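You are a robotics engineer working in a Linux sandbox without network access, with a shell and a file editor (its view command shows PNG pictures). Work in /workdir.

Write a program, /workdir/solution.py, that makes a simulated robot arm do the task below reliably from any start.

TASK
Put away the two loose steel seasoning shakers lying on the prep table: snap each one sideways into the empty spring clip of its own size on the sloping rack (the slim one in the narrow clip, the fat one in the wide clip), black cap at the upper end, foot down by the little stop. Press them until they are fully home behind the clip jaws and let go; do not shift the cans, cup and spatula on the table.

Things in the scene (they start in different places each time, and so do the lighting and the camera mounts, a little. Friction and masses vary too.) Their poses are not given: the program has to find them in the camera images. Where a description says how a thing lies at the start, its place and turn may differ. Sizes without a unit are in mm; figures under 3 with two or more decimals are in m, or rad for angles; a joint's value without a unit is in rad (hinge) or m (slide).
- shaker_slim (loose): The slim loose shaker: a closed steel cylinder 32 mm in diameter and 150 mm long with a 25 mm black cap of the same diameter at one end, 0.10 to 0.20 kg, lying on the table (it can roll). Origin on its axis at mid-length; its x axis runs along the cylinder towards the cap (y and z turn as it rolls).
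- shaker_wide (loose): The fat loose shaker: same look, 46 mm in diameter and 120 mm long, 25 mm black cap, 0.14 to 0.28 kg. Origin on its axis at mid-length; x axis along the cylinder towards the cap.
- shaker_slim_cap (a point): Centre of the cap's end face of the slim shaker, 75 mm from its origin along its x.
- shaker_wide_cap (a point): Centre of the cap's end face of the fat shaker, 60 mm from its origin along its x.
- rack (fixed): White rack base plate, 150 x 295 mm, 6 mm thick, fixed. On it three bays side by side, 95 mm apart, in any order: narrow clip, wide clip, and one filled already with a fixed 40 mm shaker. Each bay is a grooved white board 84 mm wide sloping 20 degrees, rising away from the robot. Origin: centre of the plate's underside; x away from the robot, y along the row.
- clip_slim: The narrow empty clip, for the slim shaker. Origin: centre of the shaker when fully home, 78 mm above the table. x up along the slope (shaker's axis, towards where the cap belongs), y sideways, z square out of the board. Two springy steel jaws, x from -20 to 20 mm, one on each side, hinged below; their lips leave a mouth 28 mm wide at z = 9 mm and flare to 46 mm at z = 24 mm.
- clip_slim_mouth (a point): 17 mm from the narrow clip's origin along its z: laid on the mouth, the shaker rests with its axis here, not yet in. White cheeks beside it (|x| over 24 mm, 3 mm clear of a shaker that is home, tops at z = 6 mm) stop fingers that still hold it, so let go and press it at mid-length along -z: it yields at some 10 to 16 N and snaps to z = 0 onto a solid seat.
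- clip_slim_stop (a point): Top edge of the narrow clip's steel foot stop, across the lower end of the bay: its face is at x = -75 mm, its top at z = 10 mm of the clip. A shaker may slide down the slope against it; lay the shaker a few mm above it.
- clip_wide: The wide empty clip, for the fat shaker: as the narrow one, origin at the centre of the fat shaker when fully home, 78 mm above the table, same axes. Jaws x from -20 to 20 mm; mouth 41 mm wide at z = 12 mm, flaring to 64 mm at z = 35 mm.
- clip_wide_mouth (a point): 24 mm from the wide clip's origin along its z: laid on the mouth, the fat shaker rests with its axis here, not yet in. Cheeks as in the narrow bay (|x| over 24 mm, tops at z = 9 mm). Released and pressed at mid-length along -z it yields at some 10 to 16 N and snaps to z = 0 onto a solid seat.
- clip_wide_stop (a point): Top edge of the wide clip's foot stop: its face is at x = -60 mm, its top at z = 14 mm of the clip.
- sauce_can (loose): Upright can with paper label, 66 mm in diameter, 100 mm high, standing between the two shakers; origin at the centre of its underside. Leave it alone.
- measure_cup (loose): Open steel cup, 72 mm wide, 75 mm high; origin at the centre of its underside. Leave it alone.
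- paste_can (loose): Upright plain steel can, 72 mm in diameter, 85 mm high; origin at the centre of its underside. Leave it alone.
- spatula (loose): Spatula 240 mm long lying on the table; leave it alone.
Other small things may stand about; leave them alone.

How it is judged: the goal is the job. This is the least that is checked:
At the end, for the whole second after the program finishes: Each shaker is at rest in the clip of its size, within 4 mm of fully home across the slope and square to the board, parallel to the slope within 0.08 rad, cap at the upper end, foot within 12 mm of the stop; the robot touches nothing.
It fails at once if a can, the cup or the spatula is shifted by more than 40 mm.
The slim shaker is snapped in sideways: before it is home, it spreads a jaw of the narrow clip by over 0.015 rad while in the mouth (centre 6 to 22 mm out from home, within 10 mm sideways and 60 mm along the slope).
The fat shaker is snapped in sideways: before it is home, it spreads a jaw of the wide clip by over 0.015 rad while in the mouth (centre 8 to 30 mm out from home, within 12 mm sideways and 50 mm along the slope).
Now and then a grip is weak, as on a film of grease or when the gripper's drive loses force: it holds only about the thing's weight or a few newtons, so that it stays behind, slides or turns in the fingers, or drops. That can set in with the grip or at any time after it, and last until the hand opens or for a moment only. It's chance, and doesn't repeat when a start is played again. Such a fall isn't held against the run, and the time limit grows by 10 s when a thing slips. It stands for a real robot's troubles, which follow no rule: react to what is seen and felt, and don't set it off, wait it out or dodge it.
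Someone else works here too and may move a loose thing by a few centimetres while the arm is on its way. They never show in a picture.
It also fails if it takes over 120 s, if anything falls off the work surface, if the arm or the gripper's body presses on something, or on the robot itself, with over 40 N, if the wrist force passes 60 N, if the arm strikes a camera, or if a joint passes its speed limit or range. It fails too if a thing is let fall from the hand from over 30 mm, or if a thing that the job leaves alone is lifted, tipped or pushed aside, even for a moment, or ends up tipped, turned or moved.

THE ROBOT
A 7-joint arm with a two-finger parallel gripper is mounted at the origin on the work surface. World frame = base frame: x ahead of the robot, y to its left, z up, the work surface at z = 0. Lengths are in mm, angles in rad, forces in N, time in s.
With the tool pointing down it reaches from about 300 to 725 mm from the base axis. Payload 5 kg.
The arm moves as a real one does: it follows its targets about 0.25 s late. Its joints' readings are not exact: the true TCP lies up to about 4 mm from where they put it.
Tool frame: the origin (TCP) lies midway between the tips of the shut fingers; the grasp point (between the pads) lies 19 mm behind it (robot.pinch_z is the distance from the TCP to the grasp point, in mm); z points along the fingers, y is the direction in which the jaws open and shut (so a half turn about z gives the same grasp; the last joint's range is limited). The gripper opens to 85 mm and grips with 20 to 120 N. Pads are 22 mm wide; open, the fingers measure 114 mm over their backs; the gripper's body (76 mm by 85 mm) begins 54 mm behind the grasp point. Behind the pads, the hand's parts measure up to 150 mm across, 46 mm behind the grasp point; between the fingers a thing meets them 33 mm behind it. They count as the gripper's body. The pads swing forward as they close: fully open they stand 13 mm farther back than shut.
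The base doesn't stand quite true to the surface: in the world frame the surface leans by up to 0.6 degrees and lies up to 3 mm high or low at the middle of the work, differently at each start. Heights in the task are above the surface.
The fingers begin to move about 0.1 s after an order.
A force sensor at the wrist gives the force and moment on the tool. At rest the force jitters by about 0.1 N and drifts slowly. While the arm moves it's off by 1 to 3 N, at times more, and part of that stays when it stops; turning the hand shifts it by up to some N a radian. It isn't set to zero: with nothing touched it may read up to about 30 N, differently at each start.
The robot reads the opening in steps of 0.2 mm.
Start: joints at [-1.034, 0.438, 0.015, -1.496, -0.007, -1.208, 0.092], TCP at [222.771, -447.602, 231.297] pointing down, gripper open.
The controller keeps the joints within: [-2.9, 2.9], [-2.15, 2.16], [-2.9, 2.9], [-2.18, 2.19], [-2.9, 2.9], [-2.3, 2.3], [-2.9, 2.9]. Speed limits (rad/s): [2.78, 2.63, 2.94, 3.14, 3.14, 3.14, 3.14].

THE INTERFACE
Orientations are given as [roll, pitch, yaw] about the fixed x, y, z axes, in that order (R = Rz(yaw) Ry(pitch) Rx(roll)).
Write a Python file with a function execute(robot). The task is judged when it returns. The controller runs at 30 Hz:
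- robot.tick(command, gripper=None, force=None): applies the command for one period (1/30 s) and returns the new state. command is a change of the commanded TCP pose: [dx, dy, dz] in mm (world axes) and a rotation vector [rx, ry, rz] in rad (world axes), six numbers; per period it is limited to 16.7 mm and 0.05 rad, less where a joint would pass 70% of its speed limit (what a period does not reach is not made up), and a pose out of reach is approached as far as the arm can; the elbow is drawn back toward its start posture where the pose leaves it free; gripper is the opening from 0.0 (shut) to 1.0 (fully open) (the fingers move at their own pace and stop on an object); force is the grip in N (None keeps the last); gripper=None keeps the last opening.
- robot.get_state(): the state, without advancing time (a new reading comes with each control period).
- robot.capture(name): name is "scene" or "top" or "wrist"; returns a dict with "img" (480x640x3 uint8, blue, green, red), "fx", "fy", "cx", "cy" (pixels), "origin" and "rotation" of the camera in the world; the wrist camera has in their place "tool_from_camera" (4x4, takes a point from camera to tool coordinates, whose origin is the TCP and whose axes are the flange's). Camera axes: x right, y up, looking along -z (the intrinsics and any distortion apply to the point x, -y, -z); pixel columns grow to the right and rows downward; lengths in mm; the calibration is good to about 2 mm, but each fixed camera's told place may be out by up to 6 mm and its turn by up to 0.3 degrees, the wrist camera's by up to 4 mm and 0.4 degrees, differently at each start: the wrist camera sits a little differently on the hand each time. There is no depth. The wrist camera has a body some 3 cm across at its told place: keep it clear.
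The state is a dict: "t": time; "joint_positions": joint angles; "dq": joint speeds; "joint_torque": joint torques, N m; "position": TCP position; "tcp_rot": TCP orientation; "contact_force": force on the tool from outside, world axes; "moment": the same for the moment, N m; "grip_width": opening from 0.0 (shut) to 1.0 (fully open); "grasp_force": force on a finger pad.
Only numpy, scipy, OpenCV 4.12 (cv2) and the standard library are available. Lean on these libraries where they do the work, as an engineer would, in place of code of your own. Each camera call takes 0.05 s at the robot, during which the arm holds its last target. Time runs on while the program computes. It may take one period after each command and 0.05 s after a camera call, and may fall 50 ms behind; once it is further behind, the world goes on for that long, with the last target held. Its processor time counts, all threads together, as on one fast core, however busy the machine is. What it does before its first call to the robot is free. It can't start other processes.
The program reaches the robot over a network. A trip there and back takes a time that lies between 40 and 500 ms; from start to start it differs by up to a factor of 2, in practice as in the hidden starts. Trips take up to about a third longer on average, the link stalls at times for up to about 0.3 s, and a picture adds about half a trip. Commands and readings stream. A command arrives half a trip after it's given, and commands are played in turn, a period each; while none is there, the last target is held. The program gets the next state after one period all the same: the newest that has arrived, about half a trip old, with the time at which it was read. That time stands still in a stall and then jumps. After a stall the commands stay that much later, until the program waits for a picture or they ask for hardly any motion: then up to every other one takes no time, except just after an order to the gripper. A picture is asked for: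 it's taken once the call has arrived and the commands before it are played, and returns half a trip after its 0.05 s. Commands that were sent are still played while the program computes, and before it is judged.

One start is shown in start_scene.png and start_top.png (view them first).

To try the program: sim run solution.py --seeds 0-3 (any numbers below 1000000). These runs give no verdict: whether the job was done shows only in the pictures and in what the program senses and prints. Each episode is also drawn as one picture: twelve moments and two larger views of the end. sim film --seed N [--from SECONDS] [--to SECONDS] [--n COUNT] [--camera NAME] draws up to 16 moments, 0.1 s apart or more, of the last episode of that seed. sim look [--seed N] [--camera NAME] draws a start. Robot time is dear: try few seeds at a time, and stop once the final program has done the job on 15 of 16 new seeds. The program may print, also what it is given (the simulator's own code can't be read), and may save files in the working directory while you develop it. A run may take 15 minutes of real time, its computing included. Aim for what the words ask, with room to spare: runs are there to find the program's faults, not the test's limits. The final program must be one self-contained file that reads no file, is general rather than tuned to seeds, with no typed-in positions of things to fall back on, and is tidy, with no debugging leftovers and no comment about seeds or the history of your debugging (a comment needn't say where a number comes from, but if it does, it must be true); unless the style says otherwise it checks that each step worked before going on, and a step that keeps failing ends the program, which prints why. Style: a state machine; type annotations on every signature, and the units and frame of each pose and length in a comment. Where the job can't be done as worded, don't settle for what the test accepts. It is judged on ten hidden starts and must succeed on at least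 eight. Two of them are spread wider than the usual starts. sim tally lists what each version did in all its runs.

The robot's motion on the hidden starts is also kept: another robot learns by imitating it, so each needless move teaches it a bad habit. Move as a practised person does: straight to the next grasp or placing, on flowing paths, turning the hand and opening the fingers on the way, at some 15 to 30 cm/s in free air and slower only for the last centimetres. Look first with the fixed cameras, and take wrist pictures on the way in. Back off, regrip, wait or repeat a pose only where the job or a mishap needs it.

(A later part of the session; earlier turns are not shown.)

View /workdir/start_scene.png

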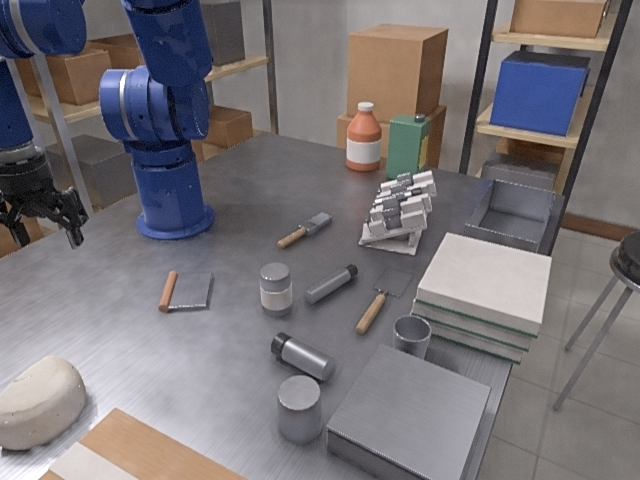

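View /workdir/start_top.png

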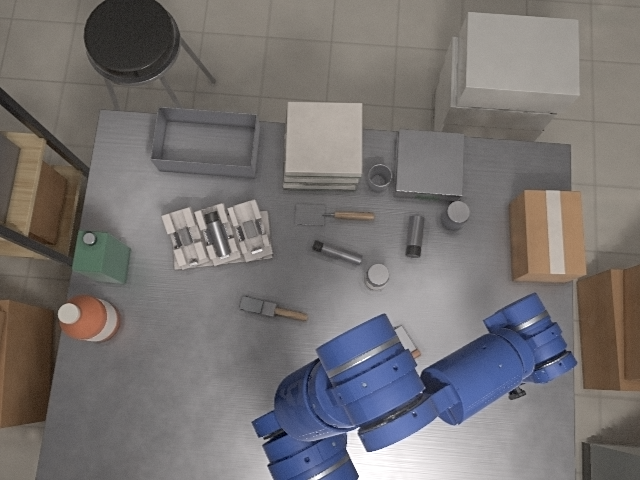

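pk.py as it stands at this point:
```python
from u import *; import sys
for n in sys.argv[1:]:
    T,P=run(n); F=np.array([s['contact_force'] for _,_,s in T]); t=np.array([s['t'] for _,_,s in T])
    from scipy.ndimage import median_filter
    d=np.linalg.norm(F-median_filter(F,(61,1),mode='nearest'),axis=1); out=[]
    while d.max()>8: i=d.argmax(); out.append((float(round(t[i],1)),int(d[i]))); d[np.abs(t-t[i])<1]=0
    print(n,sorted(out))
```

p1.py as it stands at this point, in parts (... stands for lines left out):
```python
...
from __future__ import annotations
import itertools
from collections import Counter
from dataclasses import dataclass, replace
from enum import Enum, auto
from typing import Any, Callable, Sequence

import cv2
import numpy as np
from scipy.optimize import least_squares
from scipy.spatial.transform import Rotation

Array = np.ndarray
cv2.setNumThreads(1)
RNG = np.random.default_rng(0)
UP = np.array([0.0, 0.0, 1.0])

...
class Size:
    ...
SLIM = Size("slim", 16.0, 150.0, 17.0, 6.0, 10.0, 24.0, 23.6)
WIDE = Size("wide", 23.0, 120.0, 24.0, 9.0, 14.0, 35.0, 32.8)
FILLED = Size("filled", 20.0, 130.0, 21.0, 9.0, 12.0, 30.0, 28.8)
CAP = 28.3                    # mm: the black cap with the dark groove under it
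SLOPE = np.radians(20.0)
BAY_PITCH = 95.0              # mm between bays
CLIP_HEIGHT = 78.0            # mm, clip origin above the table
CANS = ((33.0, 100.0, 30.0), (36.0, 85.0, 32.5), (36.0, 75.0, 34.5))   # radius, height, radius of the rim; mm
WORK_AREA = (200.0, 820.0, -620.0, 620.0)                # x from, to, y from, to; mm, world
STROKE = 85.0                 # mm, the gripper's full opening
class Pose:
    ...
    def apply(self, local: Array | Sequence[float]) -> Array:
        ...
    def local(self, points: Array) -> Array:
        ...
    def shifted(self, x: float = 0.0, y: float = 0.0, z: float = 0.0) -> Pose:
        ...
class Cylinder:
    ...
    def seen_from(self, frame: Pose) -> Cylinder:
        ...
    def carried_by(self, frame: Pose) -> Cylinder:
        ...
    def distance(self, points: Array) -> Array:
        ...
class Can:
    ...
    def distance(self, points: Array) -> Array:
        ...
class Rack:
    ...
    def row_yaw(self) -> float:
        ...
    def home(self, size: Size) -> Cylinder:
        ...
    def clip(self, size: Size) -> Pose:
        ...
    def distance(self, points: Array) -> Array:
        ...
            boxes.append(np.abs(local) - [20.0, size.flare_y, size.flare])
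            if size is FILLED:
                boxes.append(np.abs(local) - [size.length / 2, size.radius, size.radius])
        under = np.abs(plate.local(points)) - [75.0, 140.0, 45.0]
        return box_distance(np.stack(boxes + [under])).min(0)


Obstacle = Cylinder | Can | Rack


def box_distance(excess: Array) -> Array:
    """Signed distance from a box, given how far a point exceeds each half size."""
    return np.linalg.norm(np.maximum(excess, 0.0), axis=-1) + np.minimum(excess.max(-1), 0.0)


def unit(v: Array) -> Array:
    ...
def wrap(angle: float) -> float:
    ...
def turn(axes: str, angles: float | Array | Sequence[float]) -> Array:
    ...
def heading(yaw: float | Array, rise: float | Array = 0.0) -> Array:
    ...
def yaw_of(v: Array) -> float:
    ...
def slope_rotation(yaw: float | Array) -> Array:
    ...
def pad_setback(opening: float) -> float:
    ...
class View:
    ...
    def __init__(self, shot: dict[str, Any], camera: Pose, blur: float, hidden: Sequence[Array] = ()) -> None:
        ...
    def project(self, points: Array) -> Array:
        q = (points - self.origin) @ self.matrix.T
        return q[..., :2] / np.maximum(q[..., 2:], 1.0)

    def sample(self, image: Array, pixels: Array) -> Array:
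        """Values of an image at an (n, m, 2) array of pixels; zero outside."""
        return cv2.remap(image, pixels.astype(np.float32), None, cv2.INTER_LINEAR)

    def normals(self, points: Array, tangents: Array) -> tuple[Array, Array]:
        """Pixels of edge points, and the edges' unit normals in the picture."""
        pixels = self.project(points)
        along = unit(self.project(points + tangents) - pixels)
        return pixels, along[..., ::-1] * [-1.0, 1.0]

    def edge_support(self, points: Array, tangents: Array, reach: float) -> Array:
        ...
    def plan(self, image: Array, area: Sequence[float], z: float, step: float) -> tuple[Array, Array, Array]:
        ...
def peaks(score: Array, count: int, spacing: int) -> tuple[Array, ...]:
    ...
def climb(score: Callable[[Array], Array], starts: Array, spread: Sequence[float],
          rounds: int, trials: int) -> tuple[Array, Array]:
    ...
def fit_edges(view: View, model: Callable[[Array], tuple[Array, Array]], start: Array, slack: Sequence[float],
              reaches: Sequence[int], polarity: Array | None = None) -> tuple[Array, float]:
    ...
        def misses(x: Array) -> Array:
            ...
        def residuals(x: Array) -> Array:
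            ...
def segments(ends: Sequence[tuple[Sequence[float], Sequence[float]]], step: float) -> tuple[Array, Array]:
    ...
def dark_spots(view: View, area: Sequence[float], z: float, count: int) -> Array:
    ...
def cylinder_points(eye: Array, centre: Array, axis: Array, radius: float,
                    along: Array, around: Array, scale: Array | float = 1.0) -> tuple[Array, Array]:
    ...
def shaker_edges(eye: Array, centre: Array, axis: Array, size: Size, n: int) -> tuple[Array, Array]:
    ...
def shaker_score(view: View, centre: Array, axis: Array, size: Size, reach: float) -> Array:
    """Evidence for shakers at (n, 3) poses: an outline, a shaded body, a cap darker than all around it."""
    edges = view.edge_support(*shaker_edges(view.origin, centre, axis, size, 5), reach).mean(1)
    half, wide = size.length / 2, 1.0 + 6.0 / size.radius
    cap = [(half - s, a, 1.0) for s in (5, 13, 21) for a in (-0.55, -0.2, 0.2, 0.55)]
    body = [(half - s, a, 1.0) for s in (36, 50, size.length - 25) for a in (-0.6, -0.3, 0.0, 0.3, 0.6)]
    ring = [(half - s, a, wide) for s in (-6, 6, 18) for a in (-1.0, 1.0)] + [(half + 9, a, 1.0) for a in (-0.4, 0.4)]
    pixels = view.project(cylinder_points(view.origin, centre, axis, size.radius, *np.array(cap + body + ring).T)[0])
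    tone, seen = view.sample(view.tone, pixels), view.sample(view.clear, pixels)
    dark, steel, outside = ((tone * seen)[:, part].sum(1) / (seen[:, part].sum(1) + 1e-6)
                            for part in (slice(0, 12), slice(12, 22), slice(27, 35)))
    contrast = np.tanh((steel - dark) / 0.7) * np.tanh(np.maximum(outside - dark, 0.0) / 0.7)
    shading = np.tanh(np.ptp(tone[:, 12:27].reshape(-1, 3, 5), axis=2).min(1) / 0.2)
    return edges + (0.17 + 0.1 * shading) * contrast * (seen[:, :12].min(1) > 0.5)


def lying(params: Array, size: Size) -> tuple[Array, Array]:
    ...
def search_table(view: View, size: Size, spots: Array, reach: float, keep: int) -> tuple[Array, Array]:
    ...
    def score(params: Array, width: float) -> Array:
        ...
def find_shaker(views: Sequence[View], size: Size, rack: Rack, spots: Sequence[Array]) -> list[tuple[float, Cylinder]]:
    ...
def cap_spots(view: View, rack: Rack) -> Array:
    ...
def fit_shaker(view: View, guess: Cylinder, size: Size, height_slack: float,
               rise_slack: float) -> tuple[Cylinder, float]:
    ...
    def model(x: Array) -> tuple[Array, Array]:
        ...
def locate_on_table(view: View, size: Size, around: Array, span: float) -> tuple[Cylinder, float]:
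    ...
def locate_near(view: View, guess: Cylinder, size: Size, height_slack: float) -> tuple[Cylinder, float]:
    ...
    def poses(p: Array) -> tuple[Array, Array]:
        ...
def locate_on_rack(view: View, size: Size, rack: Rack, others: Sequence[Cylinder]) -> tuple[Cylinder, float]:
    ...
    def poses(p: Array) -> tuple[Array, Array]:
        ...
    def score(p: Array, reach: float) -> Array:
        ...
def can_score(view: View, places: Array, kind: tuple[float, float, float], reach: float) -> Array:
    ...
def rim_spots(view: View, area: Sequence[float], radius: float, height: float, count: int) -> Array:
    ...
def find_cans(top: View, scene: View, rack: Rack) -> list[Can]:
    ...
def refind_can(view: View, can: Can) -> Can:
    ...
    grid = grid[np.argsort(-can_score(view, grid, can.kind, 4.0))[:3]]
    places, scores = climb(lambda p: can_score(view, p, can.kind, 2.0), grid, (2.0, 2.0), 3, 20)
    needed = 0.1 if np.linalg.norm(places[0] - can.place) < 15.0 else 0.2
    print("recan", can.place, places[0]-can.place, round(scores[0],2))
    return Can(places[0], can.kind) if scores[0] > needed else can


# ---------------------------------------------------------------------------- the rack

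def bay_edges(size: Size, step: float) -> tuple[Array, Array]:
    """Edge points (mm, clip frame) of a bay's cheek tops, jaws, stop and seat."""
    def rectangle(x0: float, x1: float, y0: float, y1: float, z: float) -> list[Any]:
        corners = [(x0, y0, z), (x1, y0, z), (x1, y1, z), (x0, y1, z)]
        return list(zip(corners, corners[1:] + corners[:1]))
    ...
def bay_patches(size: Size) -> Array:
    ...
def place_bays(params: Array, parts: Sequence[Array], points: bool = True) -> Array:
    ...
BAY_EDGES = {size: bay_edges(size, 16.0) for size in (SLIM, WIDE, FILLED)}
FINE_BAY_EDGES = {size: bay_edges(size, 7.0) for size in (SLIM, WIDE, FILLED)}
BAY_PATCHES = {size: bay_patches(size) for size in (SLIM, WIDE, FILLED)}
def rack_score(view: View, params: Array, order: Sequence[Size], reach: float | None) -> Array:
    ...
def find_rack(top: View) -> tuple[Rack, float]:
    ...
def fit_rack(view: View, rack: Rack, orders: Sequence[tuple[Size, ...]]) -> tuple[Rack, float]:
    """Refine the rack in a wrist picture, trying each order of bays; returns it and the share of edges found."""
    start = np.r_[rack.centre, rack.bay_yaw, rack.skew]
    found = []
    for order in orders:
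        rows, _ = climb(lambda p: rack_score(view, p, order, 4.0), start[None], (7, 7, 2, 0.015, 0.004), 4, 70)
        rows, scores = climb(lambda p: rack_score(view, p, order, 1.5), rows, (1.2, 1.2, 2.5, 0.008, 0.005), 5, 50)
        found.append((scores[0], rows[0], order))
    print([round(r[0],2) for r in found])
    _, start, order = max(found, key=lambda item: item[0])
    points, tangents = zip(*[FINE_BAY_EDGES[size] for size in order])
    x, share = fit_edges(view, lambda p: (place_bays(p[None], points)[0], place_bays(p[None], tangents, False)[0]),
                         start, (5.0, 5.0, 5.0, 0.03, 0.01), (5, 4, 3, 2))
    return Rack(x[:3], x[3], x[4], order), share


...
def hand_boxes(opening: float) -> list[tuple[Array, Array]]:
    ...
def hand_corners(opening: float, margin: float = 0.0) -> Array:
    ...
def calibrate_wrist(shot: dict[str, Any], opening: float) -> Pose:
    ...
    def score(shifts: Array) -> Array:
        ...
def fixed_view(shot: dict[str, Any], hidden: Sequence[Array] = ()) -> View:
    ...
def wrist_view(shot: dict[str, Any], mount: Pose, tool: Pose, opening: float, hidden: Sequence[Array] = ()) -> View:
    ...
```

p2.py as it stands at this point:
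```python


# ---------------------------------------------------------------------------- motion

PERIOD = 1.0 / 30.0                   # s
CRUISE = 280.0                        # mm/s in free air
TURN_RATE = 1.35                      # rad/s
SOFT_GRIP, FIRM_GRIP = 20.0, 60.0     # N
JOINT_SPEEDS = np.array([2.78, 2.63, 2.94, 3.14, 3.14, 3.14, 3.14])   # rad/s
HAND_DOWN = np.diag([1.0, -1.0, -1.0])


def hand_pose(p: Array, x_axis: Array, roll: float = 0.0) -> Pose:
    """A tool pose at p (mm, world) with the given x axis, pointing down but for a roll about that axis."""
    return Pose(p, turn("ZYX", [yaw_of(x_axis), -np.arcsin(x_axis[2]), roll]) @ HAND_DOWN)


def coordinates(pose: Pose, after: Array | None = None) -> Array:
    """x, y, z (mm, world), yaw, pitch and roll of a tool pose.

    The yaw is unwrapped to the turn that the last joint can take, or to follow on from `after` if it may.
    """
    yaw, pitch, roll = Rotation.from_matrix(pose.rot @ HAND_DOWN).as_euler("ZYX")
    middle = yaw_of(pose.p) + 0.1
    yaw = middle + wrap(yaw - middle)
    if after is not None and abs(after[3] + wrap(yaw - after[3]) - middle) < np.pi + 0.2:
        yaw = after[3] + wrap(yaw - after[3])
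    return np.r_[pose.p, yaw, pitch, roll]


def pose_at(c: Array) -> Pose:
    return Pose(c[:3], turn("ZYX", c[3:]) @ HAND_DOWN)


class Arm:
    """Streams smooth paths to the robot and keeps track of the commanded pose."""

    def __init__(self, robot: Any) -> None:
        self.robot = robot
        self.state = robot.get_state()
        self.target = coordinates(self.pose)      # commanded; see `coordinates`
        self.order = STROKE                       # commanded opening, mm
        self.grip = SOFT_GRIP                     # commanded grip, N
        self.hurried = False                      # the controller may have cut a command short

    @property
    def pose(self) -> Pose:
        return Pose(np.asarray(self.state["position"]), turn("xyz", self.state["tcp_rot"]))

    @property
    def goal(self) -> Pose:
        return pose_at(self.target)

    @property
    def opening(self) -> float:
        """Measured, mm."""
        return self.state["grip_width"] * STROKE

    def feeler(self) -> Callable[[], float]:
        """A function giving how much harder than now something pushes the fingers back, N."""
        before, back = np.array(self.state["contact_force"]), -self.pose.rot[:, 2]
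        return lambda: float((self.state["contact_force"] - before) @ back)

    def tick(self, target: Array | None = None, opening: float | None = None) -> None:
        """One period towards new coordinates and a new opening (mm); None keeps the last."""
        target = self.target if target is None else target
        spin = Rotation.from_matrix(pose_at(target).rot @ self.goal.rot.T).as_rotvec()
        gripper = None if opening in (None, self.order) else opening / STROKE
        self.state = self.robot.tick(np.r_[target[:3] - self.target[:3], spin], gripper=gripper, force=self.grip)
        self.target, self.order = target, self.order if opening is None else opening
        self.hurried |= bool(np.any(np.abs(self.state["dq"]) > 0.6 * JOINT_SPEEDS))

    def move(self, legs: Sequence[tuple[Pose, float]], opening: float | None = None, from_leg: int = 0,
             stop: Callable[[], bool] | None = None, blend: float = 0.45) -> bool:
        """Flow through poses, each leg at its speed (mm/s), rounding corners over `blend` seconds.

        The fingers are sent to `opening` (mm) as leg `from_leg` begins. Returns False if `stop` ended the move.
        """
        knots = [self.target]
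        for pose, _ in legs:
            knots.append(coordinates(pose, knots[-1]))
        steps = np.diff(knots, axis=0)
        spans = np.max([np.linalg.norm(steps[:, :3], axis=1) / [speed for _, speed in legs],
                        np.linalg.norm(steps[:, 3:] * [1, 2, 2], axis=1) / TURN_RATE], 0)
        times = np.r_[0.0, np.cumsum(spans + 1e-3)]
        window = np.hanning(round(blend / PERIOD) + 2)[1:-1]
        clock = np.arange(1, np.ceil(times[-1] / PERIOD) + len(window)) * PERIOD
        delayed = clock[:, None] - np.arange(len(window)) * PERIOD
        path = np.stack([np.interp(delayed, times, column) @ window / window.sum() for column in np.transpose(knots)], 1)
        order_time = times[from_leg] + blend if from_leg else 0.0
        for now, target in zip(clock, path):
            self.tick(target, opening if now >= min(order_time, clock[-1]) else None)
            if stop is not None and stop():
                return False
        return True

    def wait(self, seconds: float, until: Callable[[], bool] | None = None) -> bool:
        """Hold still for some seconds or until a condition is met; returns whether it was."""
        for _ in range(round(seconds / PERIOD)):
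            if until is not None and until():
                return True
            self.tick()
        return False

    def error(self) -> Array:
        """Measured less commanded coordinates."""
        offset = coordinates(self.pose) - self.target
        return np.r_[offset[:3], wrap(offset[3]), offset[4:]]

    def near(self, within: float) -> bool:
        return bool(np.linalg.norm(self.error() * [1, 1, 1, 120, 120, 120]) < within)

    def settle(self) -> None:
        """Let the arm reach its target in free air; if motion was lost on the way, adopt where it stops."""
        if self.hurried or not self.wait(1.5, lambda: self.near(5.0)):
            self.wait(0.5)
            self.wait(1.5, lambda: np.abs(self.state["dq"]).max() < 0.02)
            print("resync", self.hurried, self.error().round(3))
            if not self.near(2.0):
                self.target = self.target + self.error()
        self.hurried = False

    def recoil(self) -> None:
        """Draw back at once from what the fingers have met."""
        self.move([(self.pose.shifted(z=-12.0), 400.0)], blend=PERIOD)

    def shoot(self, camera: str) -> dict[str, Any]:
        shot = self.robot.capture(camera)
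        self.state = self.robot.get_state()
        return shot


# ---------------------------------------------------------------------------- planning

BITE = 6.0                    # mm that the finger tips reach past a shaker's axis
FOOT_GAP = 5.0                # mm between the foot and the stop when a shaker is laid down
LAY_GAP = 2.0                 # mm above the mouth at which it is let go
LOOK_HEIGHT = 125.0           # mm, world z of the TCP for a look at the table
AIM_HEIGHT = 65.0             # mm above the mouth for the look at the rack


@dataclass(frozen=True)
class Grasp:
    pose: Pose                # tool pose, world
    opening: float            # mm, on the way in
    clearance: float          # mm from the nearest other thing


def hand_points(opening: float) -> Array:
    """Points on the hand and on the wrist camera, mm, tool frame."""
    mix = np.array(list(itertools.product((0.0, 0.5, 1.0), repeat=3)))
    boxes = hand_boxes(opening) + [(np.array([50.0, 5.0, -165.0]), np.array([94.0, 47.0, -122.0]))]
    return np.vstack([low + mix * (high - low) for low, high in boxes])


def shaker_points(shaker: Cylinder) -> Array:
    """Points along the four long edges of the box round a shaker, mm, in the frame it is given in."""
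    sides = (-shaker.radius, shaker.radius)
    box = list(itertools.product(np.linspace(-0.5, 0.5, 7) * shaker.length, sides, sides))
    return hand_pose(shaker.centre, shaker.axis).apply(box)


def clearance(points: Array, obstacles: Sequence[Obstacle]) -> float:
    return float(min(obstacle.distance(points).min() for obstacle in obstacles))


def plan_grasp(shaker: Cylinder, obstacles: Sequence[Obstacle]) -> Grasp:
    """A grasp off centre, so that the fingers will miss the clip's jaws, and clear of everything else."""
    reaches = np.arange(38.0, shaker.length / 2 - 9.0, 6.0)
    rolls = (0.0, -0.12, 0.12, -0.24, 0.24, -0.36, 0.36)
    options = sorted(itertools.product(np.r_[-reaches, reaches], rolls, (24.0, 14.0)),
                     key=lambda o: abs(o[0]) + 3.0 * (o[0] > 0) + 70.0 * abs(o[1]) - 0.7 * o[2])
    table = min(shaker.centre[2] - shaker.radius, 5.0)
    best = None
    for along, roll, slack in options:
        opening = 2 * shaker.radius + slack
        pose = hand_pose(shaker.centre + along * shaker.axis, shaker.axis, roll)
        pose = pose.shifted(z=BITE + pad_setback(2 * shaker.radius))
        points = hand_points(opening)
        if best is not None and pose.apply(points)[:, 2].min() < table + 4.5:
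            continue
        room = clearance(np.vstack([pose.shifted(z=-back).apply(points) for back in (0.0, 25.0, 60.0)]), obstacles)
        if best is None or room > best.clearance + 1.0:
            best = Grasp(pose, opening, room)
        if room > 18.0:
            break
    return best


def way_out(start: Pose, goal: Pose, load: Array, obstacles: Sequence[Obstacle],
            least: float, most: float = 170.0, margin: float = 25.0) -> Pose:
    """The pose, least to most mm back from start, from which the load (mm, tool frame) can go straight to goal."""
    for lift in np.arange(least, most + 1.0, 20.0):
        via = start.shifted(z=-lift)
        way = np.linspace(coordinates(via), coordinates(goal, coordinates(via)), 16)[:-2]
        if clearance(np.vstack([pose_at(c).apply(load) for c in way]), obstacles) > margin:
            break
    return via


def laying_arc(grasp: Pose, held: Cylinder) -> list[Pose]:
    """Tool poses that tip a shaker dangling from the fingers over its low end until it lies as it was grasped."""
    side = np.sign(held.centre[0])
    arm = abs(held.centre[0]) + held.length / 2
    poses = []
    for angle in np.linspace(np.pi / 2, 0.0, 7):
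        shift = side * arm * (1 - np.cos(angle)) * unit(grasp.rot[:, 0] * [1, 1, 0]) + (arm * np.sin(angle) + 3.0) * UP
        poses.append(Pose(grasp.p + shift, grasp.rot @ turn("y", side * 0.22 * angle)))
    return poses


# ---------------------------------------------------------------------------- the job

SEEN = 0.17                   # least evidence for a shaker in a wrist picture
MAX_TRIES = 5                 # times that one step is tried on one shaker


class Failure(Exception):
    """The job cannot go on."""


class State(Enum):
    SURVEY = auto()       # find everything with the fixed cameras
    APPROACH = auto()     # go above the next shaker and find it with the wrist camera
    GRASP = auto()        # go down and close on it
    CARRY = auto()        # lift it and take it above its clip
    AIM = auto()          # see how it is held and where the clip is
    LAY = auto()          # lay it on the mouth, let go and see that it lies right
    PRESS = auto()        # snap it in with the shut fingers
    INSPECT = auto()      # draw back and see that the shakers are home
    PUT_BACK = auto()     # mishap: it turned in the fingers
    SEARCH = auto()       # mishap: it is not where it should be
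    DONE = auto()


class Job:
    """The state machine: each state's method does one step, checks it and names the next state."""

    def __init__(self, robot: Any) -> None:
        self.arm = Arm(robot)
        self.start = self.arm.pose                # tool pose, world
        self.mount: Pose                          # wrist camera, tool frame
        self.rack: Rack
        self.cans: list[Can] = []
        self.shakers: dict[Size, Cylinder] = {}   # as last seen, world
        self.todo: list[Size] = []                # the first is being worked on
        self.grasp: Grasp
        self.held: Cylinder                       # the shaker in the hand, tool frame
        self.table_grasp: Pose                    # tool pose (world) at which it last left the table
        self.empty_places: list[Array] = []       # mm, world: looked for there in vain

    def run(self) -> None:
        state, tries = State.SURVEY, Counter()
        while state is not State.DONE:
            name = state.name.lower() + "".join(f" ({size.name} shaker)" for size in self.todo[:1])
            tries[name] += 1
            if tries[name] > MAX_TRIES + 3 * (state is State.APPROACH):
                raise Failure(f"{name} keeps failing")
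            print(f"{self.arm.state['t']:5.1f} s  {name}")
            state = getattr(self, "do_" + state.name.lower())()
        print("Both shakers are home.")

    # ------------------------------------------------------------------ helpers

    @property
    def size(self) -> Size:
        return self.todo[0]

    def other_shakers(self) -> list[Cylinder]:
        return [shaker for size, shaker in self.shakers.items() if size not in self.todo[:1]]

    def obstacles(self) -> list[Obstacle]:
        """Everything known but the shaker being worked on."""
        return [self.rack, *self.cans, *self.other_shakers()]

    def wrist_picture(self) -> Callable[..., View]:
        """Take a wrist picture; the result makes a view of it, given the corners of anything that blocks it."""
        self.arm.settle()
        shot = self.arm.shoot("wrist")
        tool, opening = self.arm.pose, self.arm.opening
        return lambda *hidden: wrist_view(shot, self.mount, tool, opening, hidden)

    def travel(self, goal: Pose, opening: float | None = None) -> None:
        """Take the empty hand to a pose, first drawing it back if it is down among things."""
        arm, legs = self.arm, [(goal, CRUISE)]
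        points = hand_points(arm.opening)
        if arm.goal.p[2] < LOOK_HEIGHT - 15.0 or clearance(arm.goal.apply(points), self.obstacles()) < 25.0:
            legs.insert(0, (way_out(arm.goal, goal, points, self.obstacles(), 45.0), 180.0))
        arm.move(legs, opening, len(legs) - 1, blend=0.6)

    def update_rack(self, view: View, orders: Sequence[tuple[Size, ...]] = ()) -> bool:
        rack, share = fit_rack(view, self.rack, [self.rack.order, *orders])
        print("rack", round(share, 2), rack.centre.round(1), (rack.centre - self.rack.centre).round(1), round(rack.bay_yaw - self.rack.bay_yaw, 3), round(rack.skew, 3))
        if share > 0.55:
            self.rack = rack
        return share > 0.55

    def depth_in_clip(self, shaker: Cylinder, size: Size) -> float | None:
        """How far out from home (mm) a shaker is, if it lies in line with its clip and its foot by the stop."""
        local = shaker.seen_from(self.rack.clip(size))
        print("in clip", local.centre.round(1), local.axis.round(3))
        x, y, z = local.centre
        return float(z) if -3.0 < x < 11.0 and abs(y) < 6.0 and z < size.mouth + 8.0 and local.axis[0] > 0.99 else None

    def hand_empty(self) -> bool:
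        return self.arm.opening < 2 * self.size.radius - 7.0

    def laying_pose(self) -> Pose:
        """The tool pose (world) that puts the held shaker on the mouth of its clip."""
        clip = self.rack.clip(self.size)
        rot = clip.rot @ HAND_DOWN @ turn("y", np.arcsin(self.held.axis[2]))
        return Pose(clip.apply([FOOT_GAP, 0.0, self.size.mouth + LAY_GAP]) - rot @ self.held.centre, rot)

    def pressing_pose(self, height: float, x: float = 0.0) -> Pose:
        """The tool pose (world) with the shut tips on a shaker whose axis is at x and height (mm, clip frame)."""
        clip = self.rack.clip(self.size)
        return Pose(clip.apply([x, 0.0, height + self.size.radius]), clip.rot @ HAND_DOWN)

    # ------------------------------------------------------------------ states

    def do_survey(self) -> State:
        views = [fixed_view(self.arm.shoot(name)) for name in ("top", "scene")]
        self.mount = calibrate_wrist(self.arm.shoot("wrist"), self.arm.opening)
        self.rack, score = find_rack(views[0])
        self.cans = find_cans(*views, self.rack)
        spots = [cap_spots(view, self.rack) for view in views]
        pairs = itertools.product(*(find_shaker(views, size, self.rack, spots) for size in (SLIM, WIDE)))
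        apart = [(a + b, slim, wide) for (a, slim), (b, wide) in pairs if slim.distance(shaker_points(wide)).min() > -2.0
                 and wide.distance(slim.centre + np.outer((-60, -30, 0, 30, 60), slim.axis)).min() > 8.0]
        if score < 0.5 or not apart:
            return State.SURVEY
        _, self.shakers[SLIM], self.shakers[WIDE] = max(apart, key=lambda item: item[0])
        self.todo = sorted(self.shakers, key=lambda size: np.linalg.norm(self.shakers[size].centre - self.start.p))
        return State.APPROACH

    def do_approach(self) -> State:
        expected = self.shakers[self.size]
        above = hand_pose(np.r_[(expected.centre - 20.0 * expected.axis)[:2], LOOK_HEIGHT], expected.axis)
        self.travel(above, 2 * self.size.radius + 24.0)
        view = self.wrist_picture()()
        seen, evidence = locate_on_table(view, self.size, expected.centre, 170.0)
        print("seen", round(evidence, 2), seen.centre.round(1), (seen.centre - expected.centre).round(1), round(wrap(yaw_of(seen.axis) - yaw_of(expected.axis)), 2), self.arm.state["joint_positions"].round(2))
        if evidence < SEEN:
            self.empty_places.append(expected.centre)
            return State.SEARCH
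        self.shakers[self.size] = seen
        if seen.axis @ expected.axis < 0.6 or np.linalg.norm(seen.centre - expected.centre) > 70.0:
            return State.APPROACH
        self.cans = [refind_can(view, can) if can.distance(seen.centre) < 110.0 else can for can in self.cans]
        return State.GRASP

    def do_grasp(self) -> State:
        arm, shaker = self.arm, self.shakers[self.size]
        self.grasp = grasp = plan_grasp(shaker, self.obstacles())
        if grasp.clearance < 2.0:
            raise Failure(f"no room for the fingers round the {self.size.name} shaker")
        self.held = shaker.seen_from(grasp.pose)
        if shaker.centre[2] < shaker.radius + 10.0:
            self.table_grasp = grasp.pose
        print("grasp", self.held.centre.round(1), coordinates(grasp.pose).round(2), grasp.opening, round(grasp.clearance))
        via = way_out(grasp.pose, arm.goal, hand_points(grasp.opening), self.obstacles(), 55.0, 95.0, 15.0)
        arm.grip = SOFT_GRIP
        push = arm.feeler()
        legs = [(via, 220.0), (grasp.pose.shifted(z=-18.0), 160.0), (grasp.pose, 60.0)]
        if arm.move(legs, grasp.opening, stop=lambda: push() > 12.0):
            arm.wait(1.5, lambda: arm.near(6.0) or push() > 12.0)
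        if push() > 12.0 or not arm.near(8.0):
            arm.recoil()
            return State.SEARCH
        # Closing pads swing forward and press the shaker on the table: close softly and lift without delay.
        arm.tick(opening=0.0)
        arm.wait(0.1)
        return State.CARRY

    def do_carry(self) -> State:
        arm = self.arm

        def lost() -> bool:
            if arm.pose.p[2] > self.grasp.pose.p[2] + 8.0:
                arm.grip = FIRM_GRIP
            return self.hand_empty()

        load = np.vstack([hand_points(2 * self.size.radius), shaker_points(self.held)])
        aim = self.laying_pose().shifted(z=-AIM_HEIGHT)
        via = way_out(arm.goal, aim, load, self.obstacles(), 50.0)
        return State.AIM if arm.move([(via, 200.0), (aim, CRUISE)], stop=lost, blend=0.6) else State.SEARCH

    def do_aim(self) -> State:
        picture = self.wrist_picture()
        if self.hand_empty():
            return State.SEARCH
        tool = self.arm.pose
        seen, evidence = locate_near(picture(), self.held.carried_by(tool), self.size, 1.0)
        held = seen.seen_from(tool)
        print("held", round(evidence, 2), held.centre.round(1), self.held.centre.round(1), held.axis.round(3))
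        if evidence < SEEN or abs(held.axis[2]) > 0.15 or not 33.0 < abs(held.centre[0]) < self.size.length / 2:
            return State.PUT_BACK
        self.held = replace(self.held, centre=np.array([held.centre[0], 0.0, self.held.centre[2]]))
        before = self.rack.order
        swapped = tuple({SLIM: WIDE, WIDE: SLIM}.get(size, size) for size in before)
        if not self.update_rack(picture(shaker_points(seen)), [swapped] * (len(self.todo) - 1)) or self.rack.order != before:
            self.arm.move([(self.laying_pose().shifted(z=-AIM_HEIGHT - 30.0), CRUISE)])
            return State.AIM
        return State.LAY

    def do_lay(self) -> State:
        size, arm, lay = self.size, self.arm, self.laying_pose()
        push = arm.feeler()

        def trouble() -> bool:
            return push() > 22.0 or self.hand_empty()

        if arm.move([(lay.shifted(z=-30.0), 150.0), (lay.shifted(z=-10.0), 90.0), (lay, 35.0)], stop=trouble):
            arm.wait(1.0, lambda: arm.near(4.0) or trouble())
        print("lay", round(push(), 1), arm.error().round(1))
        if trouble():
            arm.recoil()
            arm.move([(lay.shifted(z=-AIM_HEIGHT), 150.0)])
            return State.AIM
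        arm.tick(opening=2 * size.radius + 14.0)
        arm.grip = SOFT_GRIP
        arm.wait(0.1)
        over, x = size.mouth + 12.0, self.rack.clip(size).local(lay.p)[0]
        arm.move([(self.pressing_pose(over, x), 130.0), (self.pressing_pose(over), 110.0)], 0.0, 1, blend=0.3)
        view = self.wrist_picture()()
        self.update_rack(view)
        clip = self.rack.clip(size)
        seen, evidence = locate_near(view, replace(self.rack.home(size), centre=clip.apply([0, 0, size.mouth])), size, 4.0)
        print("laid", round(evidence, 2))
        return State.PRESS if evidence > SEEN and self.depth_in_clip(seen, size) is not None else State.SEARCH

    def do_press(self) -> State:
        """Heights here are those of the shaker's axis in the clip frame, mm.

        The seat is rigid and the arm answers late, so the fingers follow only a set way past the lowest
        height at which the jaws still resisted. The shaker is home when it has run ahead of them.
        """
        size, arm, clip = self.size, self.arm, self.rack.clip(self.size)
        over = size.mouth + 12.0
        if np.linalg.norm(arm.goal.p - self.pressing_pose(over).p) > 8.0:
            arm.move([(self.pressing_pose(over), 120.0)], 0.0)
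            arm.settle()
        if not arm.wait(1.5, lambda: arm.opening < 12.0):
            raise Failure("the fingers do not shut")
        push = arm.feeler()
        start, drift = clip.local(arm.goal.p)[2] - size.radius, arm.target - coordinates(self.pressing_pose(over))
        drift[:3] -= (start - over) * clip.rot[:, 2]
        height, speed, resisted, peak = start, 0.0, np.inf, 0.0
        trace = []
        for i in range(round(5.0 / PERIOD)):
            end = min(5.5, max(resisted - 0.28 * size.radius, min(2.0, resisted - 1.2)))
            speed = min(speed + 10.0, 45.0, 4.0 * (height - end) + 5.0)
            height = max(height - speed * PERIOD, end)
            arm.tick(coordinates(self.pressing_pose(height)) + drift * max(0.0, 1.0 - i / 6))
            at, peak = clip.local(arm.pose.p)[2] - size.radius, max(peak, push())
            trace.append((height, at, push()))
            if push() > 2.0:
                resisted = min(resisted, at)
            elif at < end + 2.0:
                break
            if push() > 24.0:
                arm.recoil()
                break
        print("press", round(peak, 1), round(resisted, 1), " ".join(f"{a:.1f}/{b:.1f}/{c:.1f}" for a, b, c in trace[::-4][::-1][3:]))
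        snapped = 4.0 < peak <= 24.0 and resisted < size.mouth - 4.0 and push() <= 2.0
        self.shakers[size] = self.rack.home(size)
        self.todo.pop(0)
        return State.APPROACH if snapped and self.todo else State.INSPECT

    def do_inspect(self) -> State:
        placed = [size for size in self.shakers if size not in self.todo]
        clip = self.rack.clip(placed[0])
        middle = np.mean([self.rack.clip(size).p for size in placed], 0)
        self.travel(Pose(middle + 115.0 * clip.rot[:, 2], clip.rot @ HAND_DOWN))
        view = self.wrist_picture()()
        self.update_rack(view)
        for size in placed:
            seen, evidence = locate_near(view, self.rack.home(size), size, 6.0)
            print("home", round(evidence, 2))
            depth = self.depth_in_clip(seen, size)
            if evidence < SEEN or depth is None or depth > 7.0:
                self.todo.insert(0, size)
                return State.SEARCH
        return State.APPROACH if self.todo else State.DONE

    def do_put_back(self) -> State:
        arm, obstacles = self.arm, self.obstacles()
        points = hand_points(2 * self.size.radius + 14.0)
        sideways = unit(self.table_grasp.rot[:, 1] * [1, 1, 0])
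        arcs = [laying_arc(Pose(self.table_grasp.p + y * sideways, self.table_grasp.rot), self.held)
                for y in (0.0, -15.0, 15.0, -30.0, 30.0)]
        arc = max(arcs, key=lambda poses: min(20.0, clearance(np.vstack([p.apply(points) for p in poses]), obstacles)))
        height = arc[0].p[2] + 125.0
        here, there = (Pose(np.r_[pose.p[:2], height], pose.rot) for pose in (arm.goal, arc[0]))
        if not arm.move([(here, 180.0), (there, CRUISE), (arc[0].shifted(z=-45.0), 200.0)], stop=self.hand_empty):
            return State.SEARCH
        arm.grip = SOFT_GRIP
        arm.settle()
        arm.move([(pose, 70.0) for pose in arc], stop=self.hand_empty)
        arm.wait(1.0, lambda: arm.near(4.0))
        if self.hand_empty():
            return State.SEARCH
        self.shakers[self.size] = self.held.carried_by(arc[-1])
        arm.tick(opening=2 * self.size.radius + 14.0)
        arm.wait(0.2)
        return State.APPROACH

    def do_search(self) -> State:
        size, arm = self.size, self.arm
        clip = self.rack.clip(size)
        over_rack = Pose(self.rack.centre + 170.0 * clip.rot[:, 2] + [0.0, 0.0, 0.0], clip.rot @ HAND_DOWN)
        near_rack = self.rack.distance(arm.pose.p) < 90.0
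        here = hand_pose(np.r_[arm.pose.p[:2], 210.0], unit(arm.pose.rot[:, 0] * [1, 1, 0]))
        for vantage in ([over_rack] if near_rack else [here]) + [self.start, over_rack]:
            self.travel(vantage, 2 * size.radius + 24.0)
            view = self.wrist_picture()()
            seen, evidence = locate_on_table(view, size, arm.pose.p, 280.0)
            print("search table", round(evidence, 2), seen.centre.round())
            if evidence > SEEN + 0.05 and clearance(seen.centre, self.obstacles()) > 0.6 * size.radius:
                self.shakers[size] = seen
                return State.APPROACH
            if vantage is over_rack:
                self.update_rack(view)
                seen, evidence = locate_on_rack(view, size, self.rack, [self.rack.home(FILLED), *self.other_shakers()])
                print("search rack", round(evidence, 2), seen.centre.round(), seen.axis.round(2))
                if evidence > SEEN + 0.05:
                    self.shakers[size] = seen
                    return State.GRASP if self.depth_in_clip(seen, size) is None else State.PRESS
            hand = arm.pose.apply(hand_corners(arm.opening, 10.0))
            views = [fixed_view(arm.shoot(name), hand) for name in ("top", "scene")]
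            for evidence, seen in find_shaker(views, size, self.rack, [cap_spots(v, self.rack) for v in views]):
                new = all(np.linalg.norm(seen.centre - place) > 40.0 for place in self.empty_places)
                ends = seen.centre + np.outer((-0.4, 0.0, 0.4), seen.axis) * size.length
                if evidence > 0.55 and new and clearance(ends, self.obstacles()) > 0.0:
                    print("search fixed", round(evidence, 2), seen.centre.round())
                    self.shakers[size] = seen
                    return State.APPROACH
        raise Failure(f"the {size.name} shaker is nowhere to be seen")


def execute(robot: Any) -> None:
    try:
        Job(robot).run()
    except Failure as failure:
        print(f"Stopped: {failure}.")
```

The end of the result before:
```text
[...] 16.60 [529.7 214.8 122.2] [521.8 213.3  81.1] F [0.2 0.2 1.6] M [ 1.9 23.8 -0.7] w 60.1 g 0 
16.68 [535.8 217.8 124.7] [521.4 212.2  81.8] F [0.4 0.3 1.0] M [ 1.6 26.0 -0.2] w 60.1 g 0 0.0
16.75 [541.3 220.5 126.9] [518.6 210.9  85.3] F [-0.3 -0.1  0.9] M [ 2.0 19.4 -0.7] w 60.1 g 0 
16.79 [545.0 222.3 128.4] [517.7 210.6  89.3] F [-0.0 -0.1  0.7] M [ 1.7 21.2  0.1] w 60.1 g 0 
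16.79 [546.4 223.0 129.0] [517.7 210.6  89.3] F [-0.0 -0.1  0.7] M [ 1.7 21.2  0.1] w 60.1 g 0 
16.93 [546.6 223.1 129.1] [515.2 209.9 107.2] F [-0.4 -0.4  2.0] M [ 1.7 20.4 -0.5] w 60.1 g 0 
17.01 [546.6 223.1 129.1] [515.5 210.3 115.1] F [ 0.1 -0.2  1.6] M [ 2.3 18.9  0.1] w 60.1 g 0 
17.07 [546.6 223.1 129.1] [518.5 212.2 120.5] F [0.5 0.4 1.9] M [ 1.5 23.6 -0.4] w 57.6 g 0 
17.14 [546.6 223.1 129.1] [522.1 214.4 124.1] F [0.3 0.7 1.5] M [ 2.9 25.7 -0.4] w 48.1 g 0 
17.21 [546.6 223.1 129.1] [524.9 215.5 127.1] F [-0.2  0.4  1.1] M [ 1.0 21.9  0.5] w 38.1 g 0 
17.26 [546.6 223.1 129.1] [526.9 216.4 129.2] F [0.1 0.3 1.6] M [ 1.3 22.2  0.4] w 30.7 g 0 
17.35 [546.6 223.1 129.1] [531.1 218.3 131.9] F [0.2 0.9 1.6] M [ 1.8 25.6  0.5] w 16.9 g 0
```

```bash
cd /workdir; cat > ed.py <<'E'
class F:
    def __init__(s,n): s.n=n; s.s=open(n).read()
    def rep(s,a,b):
        assert s.s.count(a)==1,(s.s.count(a),a); s.s=s.s.replace(a,b)
    def block(s,a,b,new):
        i=s.s.index(a); j=s.s.index(b,i+5); s.s=s.s[:i]+new+s.s[j:]
    def save(s): open(s.n,'w').write(s.s)
E
python3 - <<'E'
from ed import F
a=F('p1.py'); b=F('p2.py')
a.rep("for s in (5, 13, 21) for a","for s in (5, 13, 22) for a")
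a.rep('''    shading = np.tanh(np.ptp(tone[:, 12:27].reshape(-1, 3, 5), axis=2).min(1) / 0.2)
    return edges + (0.17 + 0.1 * shading) * contrast * (seen[:, :12].min(1) > 0.5)''','''    stripes, whole = (v[:, 12:27].reshape(-1, 3, 5) for v in (tone, seen))
    shading = np.tanh(np.where(whole.min(2) > 0.5, np.ptp(stripes, axis=2), 1.0).min(1) / 0.2)
    return edges + (0.17 + 0.1 * shading) * contrast * (seen[:, :12].sum(1) > 7.5) * (seen[:, 12:22].sum(1) > 2.5)''')
a.rep("Obstacle = Cylinder | Can | Rack\n",'''class Clutter:
    """Low things on the table, known only by points (x, y in mm, world) that they cover."""
    HEIGHT = 22.0     # mm

    def __init__(self, places: Array) -> None:
        self.tree = KDTree(np.vstack([places, [[1e4, 1e4]]]))

    def distance(self, points: Array) -> Array:
        across = np.minimum(self.tree.query(points[..., :2], distance_upper_bound=60.0)[0], 60.0)
        return np.hypot(across, np.maximum(points[..., 2] - self.HEIGHT, 0.0))


Obstacle = Cylinder | Can | Rack | Clutter
''')
a.rep("from scipy.spatial.transform","from scipy.spatial import KDTree\nfrom scipy.spatial.transform")
a.rep("# ---------------------------------------------------------------------------- the rack",'''def find_clutter(view: View, shaker: Cylinder) -> Clutter:
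    """The wooden handles of utensils round a shaker, told from the steel table by their colour."""
    x, y = shaker.centre[:2]
    warmth, visible, grid = view.plan(view.warmth, (x - 130, x + 130, y - 130, y + 130), 12.0, 3.0)
    wood = (visible & (warmth > np.median(warmth[visible]) + 0.22)).astype(np.uint8)
    places = grid[cv2.morphologyEx(wood, cv2.MORPH_OPEN, np.ones((3, 3))) > 0]
    return Clutter(places[shaker.distance(places) > 5.0, :2])


# ---------------------------------------------------------------------------- the rack''')
a.rep("    print([round(r[0],2) for r in found])\n","    if len(found)>1: print([round(r[0],2) for r in found])\n")
a.save()
b.rep("20.0, 60.0 ","20.0, 45.0 ")
b.rep("JOINT_SPEEDS =","JOINT_RANGES = np.array([2.9, 2.15, 2.9, 2.18, 2.9, 2.3, 2.9])        # rad, either way\nJOINT_SPEEDS =")
b.rep('''        self.hurried |= bool(np.any(np.abs(self.state["dq"]) > 0.6 * JOINT_SPEEDS))''','''        self.strained |= bool(np.any(np.abs(self.state["dq"]) > 0.6 * JOINT_SPEEDS)
                              or np.any(np.abs(self.state["joint_positions"]) > JOINT_RANGES - 0.02))''')
b.s=b.s.replace("self.hurried = False                      #","self.strained = False                     #").replace("self.hurried","self.strained")
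b.rep("            knots.append(coordinates(pose, knots[-1]))","            knots.append(spare_wrist(coordinates(pose, knots[-1])))")
b.block("def coordinates","def pose_at",'''def middle_yaw(p: Array) -> float:
    """The tool's yaw at p (mm, world) when the last joint is at the middle of its range."""
    return yaw_of(p) + 0.1


def coordinates(pose: Pose, after: Array | None = None) -> Array:
    """x, y, z (mm, world), yaw, pitch and roll of a tool pose.

    The yaw is unwrapped to the turn that the last joint can take, or to follow on from `after` if it may.
    """
    yaw, pitch, roll = Rotation.from_matrix(pose.rot @ HAND_DOWN).as_euler("ZYX")
    middle = middle_yaw(pose.p)
    yaw = middle + wrap(yaw - middle)
    if after is not None and abs(after[3] + wrap(yaw - after[3]) - middle) < np.pi + 0.2:
        yaw = after[3] + wrap(yaw - after[3])
    return np.r_[pose.p, yaw, pitch, roll]


def spare_wrist(c: Array) -> Array:
    """Coordinates with up to 0.15 rad less turn where the last joint runs out; closing pads square a shaker."""
    twist = c[3] - middle_yaw(c)
    return c - np.array([0, 0, 0, np.sign(twist) * np.clip(abs(twist) - 2.9, 0.0, 0.15), 0, 0])


''')
b.block("    reaches = np.arange(38.0","    table = min(",'''    furthest = shaker.length / 2 - 9.0
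    alongs = np.r_[np.arange(34.0, furthest, 5.0), -np.arange(44.0, furthest, 6.0)]
    rolls = (0.0, -0.12, 0.12, -0.24, 0.24, -0.36, 0.36)
    options = sorted(itertools.product(alongs, rolls, (18.0, 12.0)),
                     key=lambda o: abs(o[0]) + 15.0 * (o[0] < 0) + 70.0 * abs(o[1]) - o[2])
''')
b.rep("        if room > 18.0:","        if room > 16.0:")
b.rep("        self.shakers: dict","        self.clutter = Clutter(np.zeros((0, 2)))\n        self.shakers: dict")
b.rep("[self.rack, *self.cans, *self.other_shakers()]","[self.rack, *self.cans, self.clutter, *self.other_shakers()]")
b.rep("expected.centre - 20.0 * expected.axis","expected.centre")
b.rep("self.travel(above, 2 * self.size.radius + 24.0)","self.travel(above, 2 * self.size.radius + 18.0)")
b.rep("for can in self.cans]\n","for can in self.cans]\n        self.clutter = find_clutter(view, seen)\n")
b.rep("arm.near(6.0) or push()","arm.near(5.0) or push()")
b.rep('''        # Closing pads swing forward and press the shaker on the table: close softly and lift without delay.
        arm.tick(opening=0.0)
        arm.wait(0.1)
''','')
b.rep('''        return State.AIM if arm.move([(via, 200.0), (aim, CRUISE)], stop=lost, blend=0.6) else State.SEARCH''','''        # Closing pads swing forward and press the shaker on the table, so they close softly and the lift is
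        # ordered with them: the arm's lag lets them take hold just before it rises.
        return State.AIM if arm.move([(via, 200.0), (aim, CRUISE)], 0.0, stop=lost, blend=0.6) else State.SEARCH''')
b.block("        tool = self.arm.pose\n        seen, evidence = locate_near(picture()","        before = self.rack.order",'''        tool, view = self.arm.pose, picture()
        seen = self.held.carried_by(tool)
        if view.shows(seen.centre + (seen.length / 2 - 10.0) * seen.axis + seen.radius * UP):
            seen, evidence = locate_near(view, seen, self.size, 1.0)
            held = seen.seen_from(tool)
            print("held", round(evidence, 2), held.centre.round(1), self.held.centre.round(1), held.axis.round(3))
            from_jaws = abs(FOOT_GAP - held.centre[0]) - 31.0
            if evidence < SEEN or abs(held.axis[2]) > 0.12 or from_jaws < 2.0:
                return State.PUT_BACK
            self.held = replace(self.held, centre=np.array([held.centre[0], 0.0, self.held.centre[2]]))
''')
b.rep('''            arm.move([(lay.shifted(z=-AIM_HEIGHT), 150.0)])
            return State.AIM
        arm.tick(opening=2 * size.radius + 14.0)
        arm.grip = SOFT_GRIP
        arm.wait(0.1)
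''','''            return State.SEARCH if self.hand_empty() else State.PUT_BACK
        arm.tick(opening=2 * size.radius + 12.0)
        arm.wait(0.1)
''')
b.rep("end = min(5.5, max(resisted - 0.28 * size.radius,","end = min(5.5, max(resisted - 0.39 * size.radius,")
b.rep('''        arm.grip = SOFT_GRIP
        arm.settle()
''','''        arm.tick(opening=2 * self.size.radius - 0.8)      # a loose hold, in which it can turn back
        arm.settle()
''')
b.rep("MAX_TRIES = 5 ","MAX_TRIES = 3 ")
b.save()
a=F('p1.py'); a.rep("    def normals(self",'''    def shows(self, point: Array) -> bool:
        return bool(self.sample(self.clear, self.project(point)[None, None])[0, 0] > 0.5)

    def normals(self'''); a.save()
E
cat > go.sh <<'E'
cat p1.py p2.py ${2:-tail.py} > dev.py; sim run dev.py --seeds $1 > o_$1.txt; grep -v "^ *can\|drawn\|printed" o_$1.txt | sed 's/np.float64//g; s/(forces smoothed.*limit)//; s/ shaker)/)/'; python3 pk.py $(grep -o 'log r[0-9]\{4\}' o_$1.txt | cut -c5-)
E
bash go.sh 0-2
```

```text
seed 0: ran (55.73 s, 0.97 s of it while the program computed)
  peaks : {'wrist_N': 24.89, 'joint_speed': 0.43}
    log r6543
      0.0 s  survey
    wrist [ 1.5 -1.9  2.7] 0.9324324324324325
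      1.0 s  approach (wide)
    seen 0.4 [ 391.7 -402.1   22.3] [ 2.7 -4.6 -0.7] 0.02 [-0.69  0.69 -0.04 -1.42  0.03 -1.04  1.15]
      3.7 s  grasp (wide)
    grasp [-34.   -0.   -8.5] [ 381.71 -434.63   13.83   -1.87   -0.      0.  ] 64.0 60
      5.3 s  carry (wide)
      9.3 s  aim (wide)
    held 0.05 [-22.9   0.4  -7.6] [-34.   -0.   -8.5] [ 1.    -0.023  0.02 ]
     10.1 s  put_back (wide)
     18.1 s  approach (wide)
    seen 0.41 [ 390.9 -404.1   23.2] [-0.9 -2.  -2.1] 0.04 [-0.74  0.68  0.03 -1.42 -0.02 -1.04  1.16]
     20.1 s  grasp (wide)
    grasp [-34.    0.   -8.5] [ 382.09 -436.99   14.71   -1.83   -0.      0.  ] 64.0 60
     21.7 s  carry (wide)
     25.7 s  aim (wide)
    held 0.04 [-21.3  -1.2  -8.2] [-34.    0.   -8.5] [ 1.     0.014 -0.019]
     26.9 s  put_back (wide)
     35.3 s  approach (wide)
    seen 0.4 [ 389.9 -405.2   22.8] [-0.9 -1.1 -3.4] 0.02 [-0.74  0.68  0.03 -1.42 -0.02 -1.04  1.13]
     37.6 s  grasp (wide)
    grasp [-34.    0.   -8.5] [ 381.89 -438.25   14.33   -1.81   -0.      0.  ] 64.0 60
     39.2 s  carry (wide)
     43.2 s  aim (wide)
    held 0.08 [-23.8  -0.1  -7.2] [-34.    0.   -8.5] [ 1.    -0.004  0.012]
     44.1 s  put_back (wide)
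     52.2 s  approach (wide)
    seen 0.4 [ 391.1 -405.1   23.6] [ 1.1  0.2 -2.2] 0.02 [-0.75  0.68  0.03 -1.42 -0.02 -1.04  1.1 ]
    Stopped: grasp (wide) keeps failing.
seed 1: ran (54.43 s, 1.07 s of it while the program computed)
  peaks : {'wrist_N': 11.71, 'joint_speed': 0.25}
    log r1452
      0.0 s  survey
    wrist [0.9 2.  1.7] 0.918918918918919
      1.1 s  approach (slim)
    seen 0.34 [ 552.  -369.    13.5] [-4.3 -8.4 -2.5] 0.09 [-0.57  0.89  0.14 -1.   -0.12 -1.26  1.09]
    recan [ 669.13726817 -417.64060717] [-0.63017881 -7.3790705 ] 0.16
      4.2 s  grasp (slim)
    grasp [-34.   -0.   -6.7] [ 5.5710e+02 -4.0259e+02  6.7800e+00 -1.4500e+00 -0.0000e+00  1.2000e-01] 50.0 18
      6.0 s  carry (slim)
      9.6 s  aim (slim)
    held 0.1 [-34.2   0.7  -6.7] [-34.   -0.   -6.7] [ 0.999 -0.025  0.037]
     10.4 s  put_back (slim)
     18.4 s  approach (slim)
    seen 0.31 [ 537.9 -371.3   15.2] [ 0.8 -0.4 -1.3] 0.01 [-0.61  0.86  0.15 -1.06 -0.12 -1.23  0.97]
    recan [ 668.50708935 -425.01967767] [-7.86776461  0.97350362] 0.08
     20.5 s  grasp (slim)
    grasp [-34.   -0.   -6.7] [ 542.5  -404.97    8.44   -1.44    0.     -0.  ] 50.0 25
     22.2 s  carry (slim)
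     25.8 s  aim (slim)
    held 0.08 [-32.9   1.1  -5.8] [-34.   -0.   -6.7] [ 0.999 -0.032 -0.007]
     26.7 s  put_back (slim)
     34.7 s  approach (slim)
    seen 0.28 [ 534.5 -372.9   15.9] [-3.5 -1.6 -2.3] 0.06 [-0.62  0.86  0.16 -1.06 -0.13 -1.24  0.97]
    recan [ 668.50708935 -425.01967767] [0.57824414 4.0107631 ] 0.08
     36.7 s  grasp (slim)
    grasp [-34.    0.   -6.7] [ 540.96 -406.29    9.18   -1.38    0.     -0.  ] 50.0 27
     38.4 s  carry (slim)
     42.0 s  aim (slim)
    held 0.1 [-34.1  -0.3  -6.2] [-34.    0.   -6.7] [0.999 0.012 0.049]
     43.0 s  put_back (slim)
     51.0 s  approach (slim)
    seen 0.33 [ 535.7 -374.3   15.8] [ 1.3 -1.4 -3.1] -0.04 [-0.62  0.85  0.16 -1.07 -0.13 -1.23  0.91]
    recan [ 668.50708935 -425.01967767] [-8.42496413 -1.57287304] 0.11
    Stopped: grasp (slim) keeps failing.
seed 2: ran (48.87 s, 1.12 s of it while the program computed)
  peaks : {'wrist_N': 17.32, 'joint_speed': 0.49}; upsets: ['shaker_slim was moved 19 mm at 9.1 s']
    log r3482
      0.0 s  survey
    wrist [ 1.8 -1.1  0.5] 0.8918918918918919
      1.2 s  approach (wide)
    seen 0.38 [ 540.3 -377.9   17.4] [-7.  -1.  -5.6] 0.04 [-0.39  1.11 -0.51 -0.76  0.47 -1.36  2.89]
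    recan [ 517.36895604 -235.76732143] [-9.34468502 -5.02206945] 0.22
      5.1 s  grasp (wide)
    grasp [-34.   -0.   -8.5] [ 512.2  -358.75    8.96    2.54   -0.      0.  ] 64.0 26
      6.9 s  carry (wide)
     11.1 s  aim (wide)
    resync True [ 0.9    0.199  0.853 -0.    -0.004  0.   ]
    held 0.02 [-35.9  -0.7  -8.3] [-34.   -0.   -8.5] [ 1.    -0.004  0.007]
     13.7 s  put_back (wide)
     21.8 s  approach (wide)
    seen 0.32 [ 533.8 -386.6   21.1] [-6.5 -8.7  0.7] -0.29 [-0.71  0.84  0.34 -1.09 -0.26 -1.25 -2.79]
     23.9 s  grasp (wide)
    grasp [-34.   -0.   -8.5] [ 512.43 -360.18   12.62    2.25   -0.      0.  ] 64.0 29
     25.7 s  carry (wide)
     29.1 s  aim (wide)
    held 0.04 [-31.9  -0.3  -7.6] [-34.   -0.   -8.5] [ 1.    -0.001 -0.011]
     30.5 s  put_back (wide)
     38.9 s  approach (wide)
    seen 0.31 [ 533.9 -388.4   19.8] [ 0.1 -1.8 -4.3] 0.01 [-0.66  0.86  0.21 -1.04 -0.17 -1.25 -2.72]
     40.9 s  grasp (wide)
    grasp [-34.   -0.   -8.5] [ 512.21 -362.22   11.35    2.26   -0.      0.  ] 64.0 30
     42.7 s  carry (wide)
     43.6 s  search (wide)
    search table 0.32 [ 526. -386.   21.]
     45.5 s  approach (wide)
    seen 0.33 [ 526.1 -386.3   18.5] [-0.1  0.2 -2.6] -0.0 [-0.66  0.85  0.19 -1.07 -0.15 -1.24 -2.74]
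    Stopped: grasp (wide) keeps failing.
3 run
r6543 [(5.9, 27), (22.2, 14), (39.8, 18)]
r1452 [(6.6, 10), (22.7, 16), (39.0, 12)]
r3482 [(7.4, 18), (26.3, 10), (43.2, 13)]
```

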